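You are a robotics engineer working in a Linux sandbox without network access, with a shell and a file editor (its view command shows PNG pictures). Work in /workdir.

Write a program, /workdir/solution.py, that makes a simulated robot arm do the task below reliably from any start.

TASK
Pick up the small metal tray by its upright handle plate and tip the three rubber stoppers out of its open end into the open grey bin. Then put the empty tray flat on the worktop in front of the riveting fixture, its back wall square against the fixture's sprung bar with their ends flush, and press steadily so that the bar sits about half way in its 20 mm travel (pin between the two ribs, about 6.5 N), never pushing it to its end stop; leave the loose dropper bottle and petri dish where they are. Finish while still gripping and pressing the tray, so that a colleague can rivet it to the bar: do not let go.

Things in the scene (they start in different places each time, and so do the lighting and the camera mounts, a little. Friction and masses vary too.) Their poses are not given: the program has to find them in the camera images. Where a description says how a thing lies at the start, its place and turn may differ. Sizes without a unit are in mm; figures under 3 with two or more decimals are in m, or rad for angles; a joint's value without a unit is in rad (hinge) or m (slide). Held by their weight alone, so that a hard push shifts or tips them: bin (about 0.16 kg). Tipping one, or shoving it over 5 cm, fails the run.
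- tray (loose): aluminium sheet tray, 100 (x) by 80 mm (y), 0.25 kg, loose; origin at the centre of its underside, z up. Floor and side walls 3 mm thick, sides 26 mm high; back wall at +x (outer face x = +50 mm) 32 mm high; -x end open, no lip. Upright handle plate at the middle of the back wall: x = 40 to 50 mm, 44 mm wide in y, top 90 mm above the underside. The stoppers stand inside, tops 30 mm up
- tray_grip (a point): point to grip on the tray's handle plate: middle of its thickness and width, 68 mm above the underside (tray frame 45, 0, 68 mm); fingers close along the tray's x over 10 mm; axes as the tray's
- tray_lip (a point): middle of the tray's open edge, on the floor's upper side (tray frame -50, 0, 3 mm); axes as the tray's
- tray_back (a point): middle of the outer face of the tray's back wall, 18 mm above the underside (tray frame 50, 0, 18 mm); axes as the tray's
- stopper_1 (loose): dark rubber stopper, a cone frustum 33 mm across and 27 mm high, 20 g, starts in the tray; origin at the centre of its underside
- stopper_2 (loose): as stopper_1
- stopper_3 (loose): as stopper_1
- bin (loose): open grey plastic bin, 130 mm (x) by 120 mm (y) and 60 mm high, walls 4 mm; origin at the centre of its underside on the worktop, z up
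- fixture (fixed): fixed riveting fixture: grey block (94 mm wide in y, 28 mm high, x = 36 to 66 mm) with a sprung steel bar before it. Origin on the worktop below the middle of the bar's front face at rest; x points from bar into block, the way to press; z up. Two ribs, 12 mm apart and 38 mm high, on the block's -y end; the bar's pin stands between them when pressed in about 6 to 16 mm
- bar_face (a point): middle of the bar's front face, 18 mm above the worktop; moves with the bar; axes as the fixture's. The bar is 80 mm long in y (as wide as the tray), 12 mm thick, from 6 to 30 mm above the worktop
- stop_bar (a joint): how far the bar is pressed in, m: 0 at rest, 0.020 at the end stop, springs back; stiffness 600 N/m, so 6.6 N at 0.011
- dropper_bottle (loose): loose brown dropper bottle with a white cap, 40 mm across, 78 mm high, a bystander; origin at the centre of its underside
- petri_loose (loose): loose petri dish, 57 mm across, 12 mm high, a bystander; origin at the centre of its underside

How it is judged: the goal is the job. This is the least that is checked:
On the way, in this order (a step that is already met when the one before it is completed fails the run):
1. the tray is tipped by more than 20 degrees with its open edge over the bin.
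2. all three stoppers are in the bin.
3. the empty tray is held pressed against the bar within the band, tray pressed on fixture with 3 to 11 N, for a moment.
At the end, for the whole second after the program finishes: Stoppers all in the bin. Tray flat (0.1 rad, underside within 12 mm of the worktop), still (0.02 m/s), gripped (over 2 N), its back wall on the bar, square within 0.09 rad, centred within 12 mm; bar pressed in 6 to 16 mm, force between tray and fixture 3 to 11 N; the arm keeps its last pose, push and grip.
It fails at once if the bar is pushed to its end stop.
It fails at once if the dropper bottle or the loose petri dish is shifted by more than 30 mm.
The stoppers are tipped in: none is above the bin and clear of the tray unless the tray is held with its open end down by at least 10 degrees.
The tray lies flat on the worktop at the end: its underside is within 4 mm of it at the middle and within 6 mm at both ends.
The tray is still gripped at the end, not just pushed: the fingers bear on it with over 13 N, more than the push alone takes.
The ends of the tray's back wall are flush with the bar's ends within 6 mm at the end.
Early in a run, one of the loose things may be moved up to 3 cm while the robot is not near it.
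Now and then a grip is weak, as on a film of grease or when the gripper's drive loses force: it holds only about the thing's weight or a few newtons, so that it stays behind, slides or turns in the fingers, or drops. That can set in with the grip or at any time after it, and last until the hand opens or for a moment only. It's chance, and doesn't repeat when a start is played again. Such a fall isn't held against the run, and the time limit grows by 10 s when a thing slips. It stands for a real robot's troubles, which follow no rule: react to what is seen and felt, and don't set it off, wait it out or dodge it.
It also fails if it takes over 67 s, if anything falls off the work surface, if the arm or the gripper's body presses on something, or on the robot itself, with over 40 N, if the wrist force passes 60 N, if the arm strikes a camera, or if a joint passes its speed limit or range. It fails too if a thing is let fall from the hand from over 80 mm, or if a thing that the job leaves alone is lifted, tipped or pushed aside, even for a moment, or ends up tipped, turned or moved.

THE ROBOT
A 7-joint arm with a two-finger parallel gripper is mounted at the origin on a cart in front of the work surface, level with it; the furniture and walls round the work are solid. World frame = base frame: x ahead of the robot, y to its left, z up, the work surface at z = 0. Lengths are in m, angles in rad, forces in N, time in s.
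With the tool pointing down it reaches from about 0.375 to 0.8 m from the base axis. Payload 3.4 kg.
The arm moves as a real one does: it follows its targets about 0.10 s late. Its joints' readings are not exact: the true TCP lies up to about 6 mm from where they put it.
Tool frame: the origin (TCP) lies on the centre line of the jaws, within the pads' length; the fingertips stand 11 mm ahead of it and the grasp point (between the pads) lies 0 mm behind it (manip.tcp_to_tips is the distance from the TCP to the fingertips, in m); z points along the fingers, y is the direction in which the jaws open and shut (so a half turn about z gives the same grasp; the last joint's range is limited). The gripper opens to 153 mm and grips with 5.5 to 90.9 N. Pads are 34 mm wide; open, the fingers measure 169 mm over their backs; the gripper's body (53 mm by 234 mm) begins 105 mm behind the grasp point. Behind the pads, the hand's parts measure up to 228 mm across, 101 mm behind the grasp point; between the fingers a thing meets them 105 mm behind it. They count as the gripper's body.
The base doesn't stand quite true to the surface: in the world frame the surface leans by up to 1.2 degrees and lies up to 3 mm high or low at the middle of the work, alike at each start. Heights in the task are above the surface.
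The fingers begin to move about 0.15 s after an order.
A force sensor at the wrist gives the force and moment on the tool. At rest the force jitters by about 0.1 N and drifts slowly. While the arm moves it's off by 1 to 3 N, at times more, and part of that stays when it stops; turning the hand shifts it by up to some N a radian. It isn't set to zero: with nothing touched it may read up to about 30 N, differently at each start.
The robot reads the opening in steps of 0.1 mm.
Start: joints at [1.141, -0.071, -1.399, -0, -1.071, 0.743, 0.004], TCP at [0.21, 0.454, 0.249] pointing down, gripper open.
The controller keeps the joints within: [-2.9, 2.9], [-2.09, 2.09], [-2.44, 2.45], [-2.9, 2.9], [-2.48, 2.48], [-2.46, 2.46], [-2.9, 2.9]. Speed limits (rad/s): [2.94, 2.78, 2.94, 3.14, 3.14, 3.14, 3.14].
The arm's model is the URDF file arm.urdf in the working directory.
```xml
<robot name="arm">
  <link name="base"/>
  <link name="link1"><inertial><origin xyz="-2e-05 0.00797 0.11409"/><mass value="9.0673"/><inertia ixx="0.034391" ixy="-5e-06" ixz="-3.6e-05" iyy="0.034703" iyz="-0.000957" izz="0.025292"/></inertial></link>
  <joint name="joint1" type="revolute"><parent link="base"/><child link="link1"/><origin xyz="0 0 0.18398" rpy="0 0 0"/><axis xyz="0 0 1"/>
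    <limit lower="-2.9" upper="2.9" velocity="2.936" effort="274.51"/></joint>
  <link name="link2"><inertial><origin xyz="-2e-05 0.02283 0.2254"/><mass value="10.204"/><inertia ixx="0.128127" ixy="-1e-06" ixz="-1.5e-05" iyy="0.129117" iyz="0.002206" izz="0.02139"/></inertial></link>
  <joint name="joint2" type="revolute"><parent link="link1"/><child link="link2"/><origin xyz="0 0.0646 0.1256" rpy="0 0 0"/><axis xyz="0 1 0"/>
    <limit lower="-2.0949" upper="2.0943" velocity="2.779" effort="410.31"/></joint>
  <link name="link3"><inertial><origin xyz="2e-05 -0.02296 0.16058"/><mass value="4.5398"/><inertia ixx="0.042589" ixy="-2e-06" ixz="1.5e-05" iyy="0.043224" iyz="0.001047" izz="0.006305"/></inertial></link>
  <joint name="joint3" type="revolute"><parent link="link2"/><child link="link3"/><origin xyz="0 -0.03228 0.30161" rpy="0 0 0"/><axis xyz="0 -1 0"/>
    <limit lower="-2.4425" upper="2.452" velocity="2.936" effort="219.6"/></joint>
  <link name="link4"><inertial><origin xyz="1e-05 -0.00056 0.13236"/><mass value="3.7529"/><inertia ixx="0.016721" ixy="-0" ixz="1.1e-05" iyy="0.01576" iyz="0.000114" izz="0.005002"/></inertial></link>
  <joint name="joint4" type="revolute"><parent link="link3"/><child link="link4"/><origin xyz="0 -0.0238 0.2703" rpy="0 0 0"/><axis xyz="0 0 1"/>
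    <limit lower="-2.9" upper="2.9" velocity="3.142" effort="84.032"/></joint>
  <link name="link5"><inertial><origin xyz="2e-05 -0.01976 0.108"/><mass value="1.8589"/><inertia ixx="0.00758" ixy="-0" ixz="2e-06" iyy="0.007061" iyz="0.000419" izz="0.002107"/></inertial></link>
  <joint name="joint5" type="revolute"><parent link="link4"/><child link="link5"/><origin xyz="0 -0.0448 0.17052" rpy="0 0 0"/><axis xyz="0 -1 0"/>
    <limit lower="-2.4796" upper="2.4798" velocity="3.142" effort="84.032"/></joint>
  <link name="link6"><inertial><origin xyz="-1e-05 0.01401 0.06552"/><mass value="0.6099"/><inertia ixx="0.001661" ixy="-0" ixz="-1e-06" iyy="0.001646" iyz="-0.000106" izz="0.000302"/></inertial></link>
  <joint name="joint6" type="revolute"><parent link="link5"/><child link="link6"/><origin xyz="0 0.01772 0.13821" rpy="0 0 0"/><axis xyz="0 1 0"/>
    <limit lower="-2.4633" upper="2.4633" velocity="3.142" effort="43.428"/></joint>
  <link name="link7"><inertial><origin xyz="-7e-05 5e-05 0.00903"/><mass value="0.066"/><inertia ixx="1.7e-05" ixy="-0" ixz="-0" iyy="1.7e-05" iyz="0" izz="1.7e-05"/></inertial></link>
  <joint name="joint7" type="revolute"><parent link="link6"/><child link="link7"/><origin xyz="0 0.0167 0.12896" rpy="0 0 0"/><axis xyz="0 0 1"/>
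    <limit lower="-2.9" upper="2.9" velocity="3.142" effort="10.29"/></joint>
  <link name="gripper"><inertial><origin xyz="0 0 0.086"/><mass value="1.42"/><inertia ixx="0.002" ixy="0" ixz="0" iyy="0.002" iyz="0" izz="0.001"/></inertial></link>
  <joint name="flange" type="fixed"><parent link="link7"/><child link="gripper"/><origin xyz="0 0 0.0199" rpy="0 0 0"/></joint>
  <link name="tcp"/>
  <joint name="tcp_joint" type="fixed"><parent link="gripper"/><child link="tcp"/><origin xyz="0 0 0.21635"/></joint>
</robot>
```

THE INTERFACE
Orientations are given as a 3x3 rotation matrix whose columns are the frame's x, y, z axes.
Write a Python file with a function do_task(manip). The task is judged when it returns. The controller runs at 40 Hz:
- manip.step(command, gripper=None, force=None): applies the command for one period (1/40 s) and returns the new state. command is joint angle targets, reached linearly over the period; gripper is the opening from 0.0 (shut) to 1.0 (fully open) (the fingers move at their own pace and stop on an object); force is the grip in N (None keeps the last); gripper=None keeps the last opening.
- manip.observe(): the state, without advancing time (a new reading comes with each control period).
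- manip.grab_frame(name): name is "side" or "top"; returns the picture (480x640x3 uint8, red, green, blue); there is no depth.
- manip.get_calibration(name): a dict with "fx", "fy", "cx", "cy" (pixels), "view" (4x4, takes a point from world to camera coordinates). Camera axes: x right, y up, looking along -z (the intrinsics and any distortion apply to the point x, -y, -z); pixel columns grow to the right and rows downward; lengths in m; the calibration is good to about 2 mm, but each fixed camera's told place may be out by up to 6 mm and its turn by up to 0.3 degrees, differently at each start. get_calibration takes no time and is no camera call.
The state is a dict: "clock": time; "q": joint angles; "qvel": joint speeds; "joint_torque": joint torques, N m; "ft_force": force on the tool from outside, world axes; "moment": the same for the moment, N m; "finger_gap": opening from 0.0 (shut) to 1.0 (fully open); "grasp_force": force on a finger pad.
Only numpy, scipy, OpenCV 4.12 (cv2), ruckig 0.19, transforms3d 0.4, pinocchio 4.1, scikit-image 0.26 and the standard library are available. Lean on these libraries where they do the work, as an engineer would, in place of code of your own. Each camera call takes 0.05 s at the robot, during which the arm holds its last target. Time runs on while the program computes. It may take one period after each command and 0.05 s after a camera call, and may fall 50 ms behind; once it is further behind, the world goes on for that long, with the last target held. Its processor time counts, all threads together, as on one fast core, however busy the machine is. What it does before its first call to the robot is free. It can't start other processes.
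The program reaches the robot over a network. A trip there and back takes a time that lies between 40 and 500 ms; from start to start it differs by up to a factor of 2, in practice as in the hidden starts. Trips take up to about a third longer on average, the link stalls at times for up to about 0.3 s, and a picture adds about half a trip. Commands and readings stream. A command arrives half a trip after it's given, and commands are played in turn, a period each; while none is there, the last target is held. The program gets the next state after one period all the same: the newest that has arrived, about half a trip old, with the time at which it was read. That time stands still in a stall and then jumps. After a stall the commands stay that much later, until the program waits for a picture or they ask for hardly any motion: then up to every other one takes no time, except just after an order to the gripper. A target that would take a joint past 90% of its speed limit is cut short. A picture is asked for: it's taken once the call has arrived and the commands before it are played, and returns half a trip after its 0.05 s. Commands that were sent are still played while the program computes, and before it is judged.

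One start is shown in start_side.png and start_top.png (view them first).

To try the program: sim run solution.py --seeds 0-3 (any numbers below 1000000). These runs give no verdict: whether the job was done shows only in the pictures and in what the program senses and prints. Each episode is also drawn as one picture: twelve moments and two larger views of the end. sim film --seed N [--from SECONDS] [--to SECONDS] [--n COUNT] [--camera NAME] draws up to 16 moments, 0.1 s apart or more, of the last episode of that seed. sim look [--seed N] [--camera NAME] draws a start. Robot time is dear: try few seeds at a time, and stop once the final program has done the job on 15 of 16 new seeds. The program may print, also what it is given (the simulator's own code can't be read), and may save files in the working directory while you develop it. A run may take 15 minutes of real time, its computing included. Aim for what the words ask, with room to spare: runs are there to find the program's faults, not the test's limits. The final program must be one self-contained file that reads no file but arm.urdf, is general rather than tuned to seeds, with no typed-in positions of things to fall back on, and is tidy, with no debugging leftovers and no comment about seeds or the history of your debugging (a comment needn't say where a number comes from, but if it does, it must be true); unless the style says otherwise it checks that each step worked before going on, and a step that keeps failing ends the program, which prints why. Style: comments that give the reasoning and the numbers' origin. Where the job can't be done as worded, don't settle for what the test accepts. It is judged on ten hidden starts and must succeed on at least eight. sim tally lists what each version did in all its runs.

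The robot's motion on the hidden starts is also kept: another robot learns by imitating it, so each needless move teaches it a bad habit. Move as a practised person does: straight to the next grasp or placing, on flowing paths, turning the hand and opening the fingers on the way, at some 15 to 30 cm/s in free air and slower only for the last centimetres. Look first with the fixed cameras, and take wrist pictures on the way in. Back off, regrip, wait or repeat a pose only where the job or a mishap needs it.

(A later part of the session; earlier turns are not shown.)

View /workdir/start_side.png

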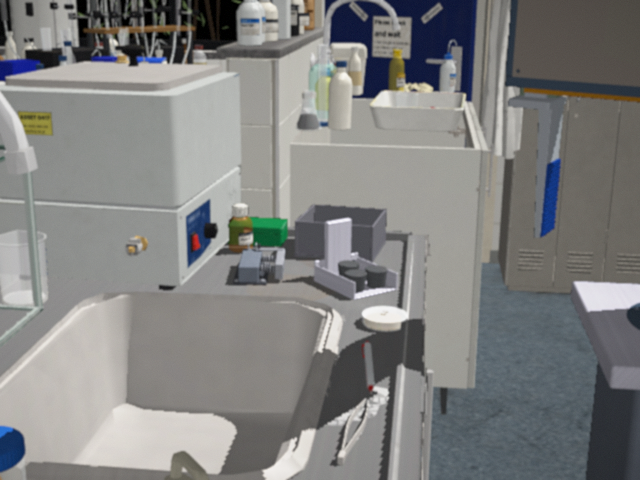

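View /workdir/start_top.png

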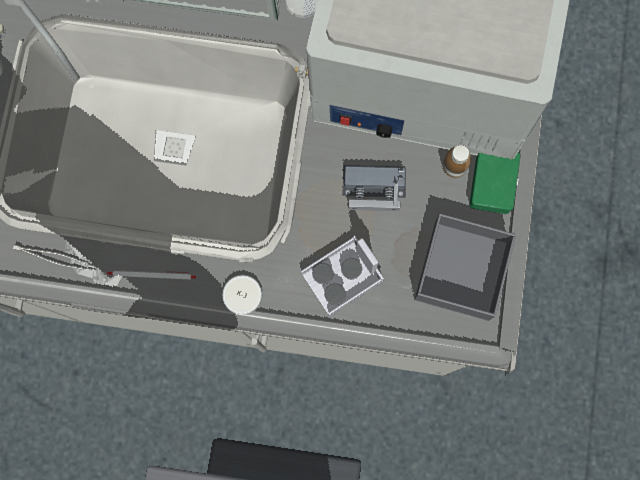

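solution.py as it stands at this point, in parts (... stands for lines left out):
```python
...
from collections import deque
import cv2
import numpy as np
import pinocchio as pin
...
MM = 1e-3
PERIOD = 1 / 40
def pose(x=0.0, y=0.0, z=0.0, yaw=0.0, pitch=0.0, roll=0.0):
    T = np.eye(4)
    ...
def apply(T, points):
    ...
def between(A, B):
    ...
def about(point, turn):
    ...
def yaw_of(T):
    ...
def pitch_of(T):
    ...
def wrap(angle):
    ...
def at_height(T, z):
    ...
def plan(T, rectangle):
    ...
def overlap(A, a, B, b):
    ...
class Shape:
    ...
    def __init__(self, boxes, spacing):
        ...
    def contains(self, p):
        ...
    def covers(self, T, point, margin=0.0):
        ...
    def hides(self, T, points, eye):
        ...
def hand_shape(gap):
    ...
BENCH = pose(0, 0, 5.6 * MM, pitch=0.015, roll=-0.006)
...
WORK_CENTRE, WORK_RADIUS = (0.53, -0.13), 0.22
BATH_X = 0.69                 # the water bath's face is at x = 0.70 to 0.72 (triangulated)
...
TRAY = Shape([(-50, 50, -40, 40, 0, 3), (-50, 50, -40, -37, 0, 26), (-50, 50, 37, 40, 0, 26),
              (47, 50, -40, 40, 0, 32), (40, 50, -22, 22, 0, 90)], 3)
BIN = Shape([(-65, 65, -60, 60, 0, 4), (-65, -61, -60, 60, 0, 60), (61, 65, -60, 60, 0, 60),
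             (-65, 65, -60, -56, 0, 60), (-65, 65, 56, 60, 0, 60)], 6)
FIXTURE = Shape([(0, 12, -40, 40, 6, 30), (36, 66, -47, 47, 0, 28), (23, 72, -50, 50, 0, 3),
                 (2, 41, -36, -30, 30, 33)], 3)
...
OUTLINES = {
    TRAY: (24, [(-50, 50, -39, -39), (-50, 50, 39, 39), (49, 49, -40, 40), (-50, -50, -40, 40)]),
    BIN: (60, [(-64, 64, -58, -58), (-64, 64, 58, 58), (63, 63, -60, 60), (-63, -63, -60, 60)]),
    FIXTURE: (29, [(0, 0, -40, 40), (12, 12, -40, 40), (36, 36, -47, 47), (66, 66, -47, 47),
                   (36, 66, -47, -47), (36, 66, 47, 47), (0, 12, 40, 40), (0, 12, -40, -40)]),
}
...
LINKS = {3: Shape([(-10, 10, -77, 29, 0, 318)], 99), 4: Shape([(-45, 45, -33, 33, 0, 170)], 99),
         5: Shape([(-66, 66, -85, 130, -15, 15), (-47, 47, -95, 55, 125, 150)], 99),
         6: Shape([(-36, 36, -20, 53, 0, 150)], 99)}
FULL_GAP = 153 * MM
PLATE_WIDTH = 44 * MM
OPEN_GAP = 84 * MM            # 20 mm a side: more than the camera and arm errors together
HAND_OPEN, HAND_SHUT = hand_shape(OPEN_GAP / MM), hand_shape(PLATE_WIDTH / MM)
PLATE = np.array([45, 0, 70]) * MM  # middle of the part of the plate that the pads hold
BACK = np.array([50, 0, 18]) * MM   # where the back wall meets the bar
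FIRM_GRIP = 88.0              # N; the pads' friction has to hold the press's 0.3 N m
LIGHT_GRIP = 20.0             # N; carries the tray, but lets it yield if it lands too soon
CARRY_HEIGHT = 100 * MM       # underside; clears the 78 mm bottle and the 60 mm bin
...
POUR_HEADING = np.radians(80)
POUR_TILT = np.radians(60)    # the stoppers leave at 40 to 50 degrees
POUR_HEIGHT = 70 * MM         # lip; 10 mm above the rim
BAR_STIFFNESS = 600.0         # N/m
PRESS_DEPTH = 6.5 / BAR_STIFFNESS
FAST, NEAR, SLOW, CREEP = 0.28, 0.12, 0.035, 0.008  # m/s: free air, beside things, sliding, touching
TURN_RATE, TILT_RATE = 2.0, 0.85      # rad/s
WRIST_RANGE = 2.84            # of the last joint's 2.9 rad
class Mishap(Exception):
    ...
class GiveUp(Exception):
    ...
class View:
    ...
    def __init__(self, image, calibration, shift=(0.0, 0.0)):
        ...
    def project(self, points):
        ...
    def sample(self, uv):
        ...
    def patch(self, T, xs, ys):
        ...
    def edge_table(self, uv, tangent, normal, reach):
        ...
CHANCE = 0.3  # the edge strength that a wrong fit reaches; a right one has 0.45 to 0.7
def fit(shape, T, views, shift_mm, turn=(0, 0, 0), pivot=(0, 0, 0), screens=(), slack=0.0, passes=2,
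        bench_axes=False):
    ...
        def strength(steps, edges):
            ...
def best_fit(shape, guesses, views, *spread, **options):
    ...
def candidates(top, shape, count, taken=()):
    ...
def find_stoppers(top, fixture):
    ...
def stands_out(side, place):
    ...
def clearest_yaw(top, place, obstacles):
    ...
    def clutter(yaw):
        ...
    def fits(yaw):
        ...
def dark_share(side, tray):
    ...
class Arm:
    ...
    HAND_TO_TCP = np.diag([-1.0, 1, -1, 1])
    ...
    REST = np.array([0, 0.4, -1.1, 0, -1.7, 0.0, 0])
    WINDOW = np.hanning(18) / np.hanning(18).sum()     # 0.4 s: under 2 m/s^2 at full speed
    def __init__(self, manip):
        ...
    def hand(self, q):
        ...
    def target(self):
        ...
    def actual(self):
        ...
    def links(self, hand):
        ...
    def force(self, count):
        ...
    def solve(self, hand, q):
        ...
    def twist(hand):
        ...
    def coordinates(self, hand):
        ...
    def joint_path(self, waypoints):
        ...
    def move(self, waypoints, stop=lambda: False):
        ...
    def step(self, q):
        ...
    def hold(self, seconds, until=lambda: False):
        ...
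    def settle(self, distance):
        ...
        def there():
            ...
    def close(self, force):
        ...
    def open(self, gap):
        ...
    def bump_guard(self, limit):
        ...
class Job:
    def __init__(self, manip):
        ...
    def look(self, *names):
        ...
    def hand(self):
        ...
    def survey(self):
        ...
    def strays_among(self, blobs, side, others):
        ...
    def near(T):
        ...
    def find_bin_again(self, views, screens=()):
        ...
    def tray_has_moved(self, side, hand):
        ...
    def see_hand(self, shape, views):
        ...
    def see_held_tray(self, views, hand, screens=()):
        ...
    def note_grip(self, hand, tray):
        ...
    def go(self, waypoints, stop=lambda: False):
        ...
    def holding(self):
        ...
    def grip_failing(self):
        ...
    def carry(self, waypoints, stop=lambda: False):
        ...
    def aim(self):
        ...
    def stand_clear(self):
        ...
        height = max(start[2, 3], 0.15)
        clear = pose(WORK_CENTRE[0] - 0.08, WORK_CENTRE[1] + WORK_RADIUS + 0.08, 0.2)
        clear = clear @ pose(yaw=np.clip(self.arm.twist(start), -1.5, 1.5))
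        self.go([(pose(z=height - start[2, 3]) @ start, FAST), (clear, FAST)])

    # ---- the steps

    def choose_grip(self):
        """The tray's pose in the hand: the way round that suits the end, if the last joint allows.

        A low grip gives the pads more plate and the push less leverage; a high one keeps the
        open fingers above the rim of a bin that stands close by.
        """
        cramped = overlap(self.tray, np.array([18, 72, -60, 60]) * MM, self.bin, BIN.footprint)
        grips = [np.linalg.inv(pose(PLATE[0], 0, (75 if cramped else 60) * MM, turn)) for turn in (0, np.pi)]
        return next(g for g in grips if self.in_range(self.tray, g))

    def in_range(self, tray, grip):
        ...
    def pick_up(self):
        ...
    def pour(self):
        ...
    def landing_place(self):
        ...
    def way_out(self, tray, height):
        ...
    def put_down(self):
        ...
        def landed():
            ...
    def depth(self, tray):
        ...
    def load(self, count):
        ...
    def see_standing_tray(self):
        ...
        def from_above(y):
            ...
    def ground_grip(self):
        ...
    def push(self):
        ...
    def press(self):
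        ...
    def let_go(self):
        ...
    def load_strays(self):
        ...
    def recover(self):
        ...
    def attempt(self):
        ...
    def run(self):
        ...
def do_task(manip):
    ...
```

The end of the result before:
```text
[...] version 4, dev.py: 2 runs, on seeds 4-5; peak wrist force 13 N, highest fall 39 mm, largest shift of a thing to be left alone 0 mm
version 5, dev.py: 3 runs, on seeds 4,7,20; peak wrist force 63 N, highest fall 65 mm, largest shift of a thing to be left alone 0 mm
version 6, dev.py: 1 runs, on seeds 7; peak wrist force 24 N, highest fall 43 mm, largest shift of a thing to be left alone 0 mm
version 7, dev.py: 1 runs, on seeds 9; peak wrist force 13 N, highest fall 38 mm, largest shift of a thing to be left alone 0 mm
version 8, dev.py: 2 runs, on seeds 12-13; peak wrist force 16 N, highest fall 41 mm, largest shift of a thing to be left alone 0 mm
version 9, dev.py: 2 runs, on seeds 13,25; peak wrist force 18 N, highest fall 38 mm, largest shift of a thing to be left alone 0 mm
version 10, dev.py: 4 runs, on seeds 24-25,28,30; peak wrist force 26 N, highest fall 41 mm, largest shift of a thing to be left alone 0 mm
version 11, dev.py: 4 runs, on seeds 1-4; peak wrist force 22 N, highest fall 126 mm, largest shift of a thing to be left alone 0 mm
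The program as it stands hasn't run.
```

```bash
cd /workdir && grep -n "def choose_grip" solution.py; sed -n '/def choose_grip/,/def depth/p' solution.py
```

View /workdir/start_side.png

```text
710:    def choose_grip(self):
    def choose_grip(self):
        """The tray's pose in the hand: the way round that suits the end, if the last joint allows.

        A low grip gives the pads more plate and the push less leverage; a high one keeps the
        open fingers above the rim of a bin that stands close by.
        """
        cramped = overlap(self.tray, np.array([18, 72, -60, 60]) * MM, self.bin, BIN.footprint)
        grips = [np.linalg.inv(pose(PLATE[0], 0, (75 if cramped else 60) * MM, turn)) for turn in (0, np.pi)]
        return next(g for g in grips if self.in_range(self.tray, g))

    def in_range(self, tray, grip):
        return abs(self.arm.twist(tray @ np.linalg.inv(grip))) < WRIST_RANGE

    def pick_up(self):
        """Grip the plate and lift the tray far enough to see that it comes along."""
        arm = self.arm
        arm.gap = OPEN_GAP
        # The fingertips stop 15 mm above the plate for a look, in case something has been moved.
        above, start = at_height(self.tray @ np.linalg.inv(self.choose_grip()), 116 * MM), self.aim()
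        rise = [(at_height(start, above[2, 3]), FAST)] if start[2, 3] < 105 * MM else []
        self.go(rise + [(above, FAST)])
        arm.settle(2 * MM)
        side, = self.look("side")
        hand = self.see_hand(HAND_OPEN, [side])
        self.offset += (hand - self.hand())[:3, 3]
        if self.tray_has_moved(side, hand):
            raise Mishap("the tray is not where it was seen")
        if self.loaded:
            # One pixel is 5 mm of y in this picture, so the bin is measured with its own shift.
            side.centre += self.bin_shift
            self.find_bin_again([side], [(TRAY, self.tray), (HAND_OPEN, hand)])
        grip = self.choose_grip()
        grasp = self.tray @ np.linalg.inv(grip)
        if not self.go([(at_height(grasp, 105 * MM), FAST), (grasp, NEAR)], arm.bump_guard(8)):
            raise Mishap("the fingers met something on the way down")
        arm.close(FIRM_GRIP)
        if self.grip_failing():
            raise Mishap("the fingers did not close firmly on the plate")
        self.grip = grip
        # At 30 mm a tray that slips still rests on its open end, too flat to spill.
        self.carry([(pose(z=30 * MM) @ self.tray, FAST)])
        arm.hold(0.1)
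        side = self.look("side")
        self.see_held_tray(side, self.see_hand(HAND_SHUT, side))

    def pour(self):
        """Carry the tray over the bin and tip it about its open edge."""
        start = self.aim() @ self.grip
        # The stoppers fly forwards, so the open edge stops short of the middle. That leaves
        # room on all sides even if the bin is moved by 3 cm after the last look.
        lip = pose(*self.bin[:2, 3], 0, POUR_HEADING) @ pose(17 * MM)
        path = [(at_height(start, CARRY_HEIGHT), FAST)]
        for k in np.linspace(0, 1, 7):
            height = CARRY_HEIGHT + min(1, 2 * k) * (POUR_HEIGHT - CARRY_HEIGHT)
            path.append((lip @ pose(z=height, pitch=-k * POUR_TILT) @ pose(50 * MM), FAST))
        self.carry(path)
        self.arm.hold(0.15)  # the last stopper slides out meanwhile
        self.arm.settle(1.2 * MM)
        views = self.look("side", "top")
        hand = self.see_hand(HAND_SHUT, views)
        tray = self.see_held_tray(views, hand)
        self.note_grip(hand, tray)
        self.loaded = False
        self.find_bin_again(views[1:], [(TRAY, tray), (HAND_SHUT, hand)])
        # With the hand leaning out, both cameras would see a stopper that had missed the bin.
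        blobs = [blob for blob in find_stoppers(views[1], self.fixture) if blob[0] > 0.78]
        self.strays = self.strays or self.strays_among(blobs, views[0], [(TRAY, tray)])

    def landing_place(self):
        """A free place for the tray just before the bar, as square as the last joint allows."""
        # The tray comes in from behind, above the height of a stopper but not of the bin.
        obstacles = [((-90, 55, -47, 47), self.bin, BIN.footprint)]
        obstacles += [((-72, 55, -45, 45), pose(*p), np.array([-17, 17, -17, 17]) * MM) for p in self.strays]
        for turn in np.radians([0, 10, 20, 30]):
            # If something stands in the way, the tray lands beside it.
            for aside in sorted(np.arange(-70, 71, 2) * MM, key=abs):
                place = self.fixture @ pose(-10 * MM - 40 * MM * np.sin(turn), aside, 0, turn) @ pose(-50 * MM)
                if not any(overlap(place, np.array(room) * MM, T, rectangle) for room, T, rectangle in obstacles):
                    break
            if self.in_range(place, self.grip):
                return place, turn == 0
        raise GiveUp("there is no place to put the tray down")

    def way_out(self, tray, height):
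        """Waypoints that level a tipped tray about its open edge while lifting it to the height."""
        lip, tilt = tray @ pose(-50 * MM), pitch_of(tray)
        return [(at_height(lip, lip[2, 3] + min(1, 2 * k) * (height - lip[2, 3]))
                 @ pose(pitch=(1 - k) * tilt) @ pose(50 * MM), FAST) for k in np.linspace(0.25, 1, 4)]

    def put_down(self):
        """Land the tray before the bar. Returns whether it stands square to it."""
        arm, start = self.arm, self.aim() @ self.grip
        place, square = self.landing_place()
        # Coming in on a slant, a tray that has swung in the fingers stays clear of the bar.
        approach = place @ pose(-30 * MM, 0, 40 * MM)
        path = [(place @ pose(z=12 * MM), NEAR), (place @ pose(z=4 * MM), SLOW), (place @ pose(z=-6 * MM), CREEP)]
        if np.linalg.norm((start - place)[:2, 3]) > 25 * MM or start[:3, 0] @ place[:3, 0] < 0.85:
            path = (self.way_out(start, CARRY_HEIGHT)
                    + [(at_height(approach, CARRY_HEIGHT), FAST), (approach, FAST)] + path)
        touch = []

        def landed():
            height = (self.hand() @ self.grip)[2, 3]
            if height < 70 * MM and abs(pitch_of(arm.actual)) < 0.2 and not touch:
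                # Firm again for the touch, whose friction would turn the tray in a light grip.
                arm.squeeze = LIGHT_GRIP if height > 7 * MM else FIRM_GRIP
                self.free_force = arm.force(30)
                # The force reading is 1 to 3 N out at speed, and much less at a creep.
                if arm.force(2)[2] - self.free_force[2] > (6 if height > 5 * MM else 2):
                    touch.append(height)
            return bool(touch)

        if self.carry(path, landed):
            raise Mishap("the worktop was not felt under the tray")
        # The targets have run ahead of the arm; take them back to where it was at the touch.
        ahead = touch[0] - (self.aim() @ self.grip)[2, 3]
        for _ in range(3):
            arm.step(arm.solve(pose(z=ahead / 3) @ arm.target, arm.q))
        LOG("touch", touch[0] * 1e3, ahead * 1e3)
        if touch[0] > 7 * MM:
            raise Mishap("the tray landed too soon")
        self.ground_grip()
        return square

    def depth(self, tray):
```

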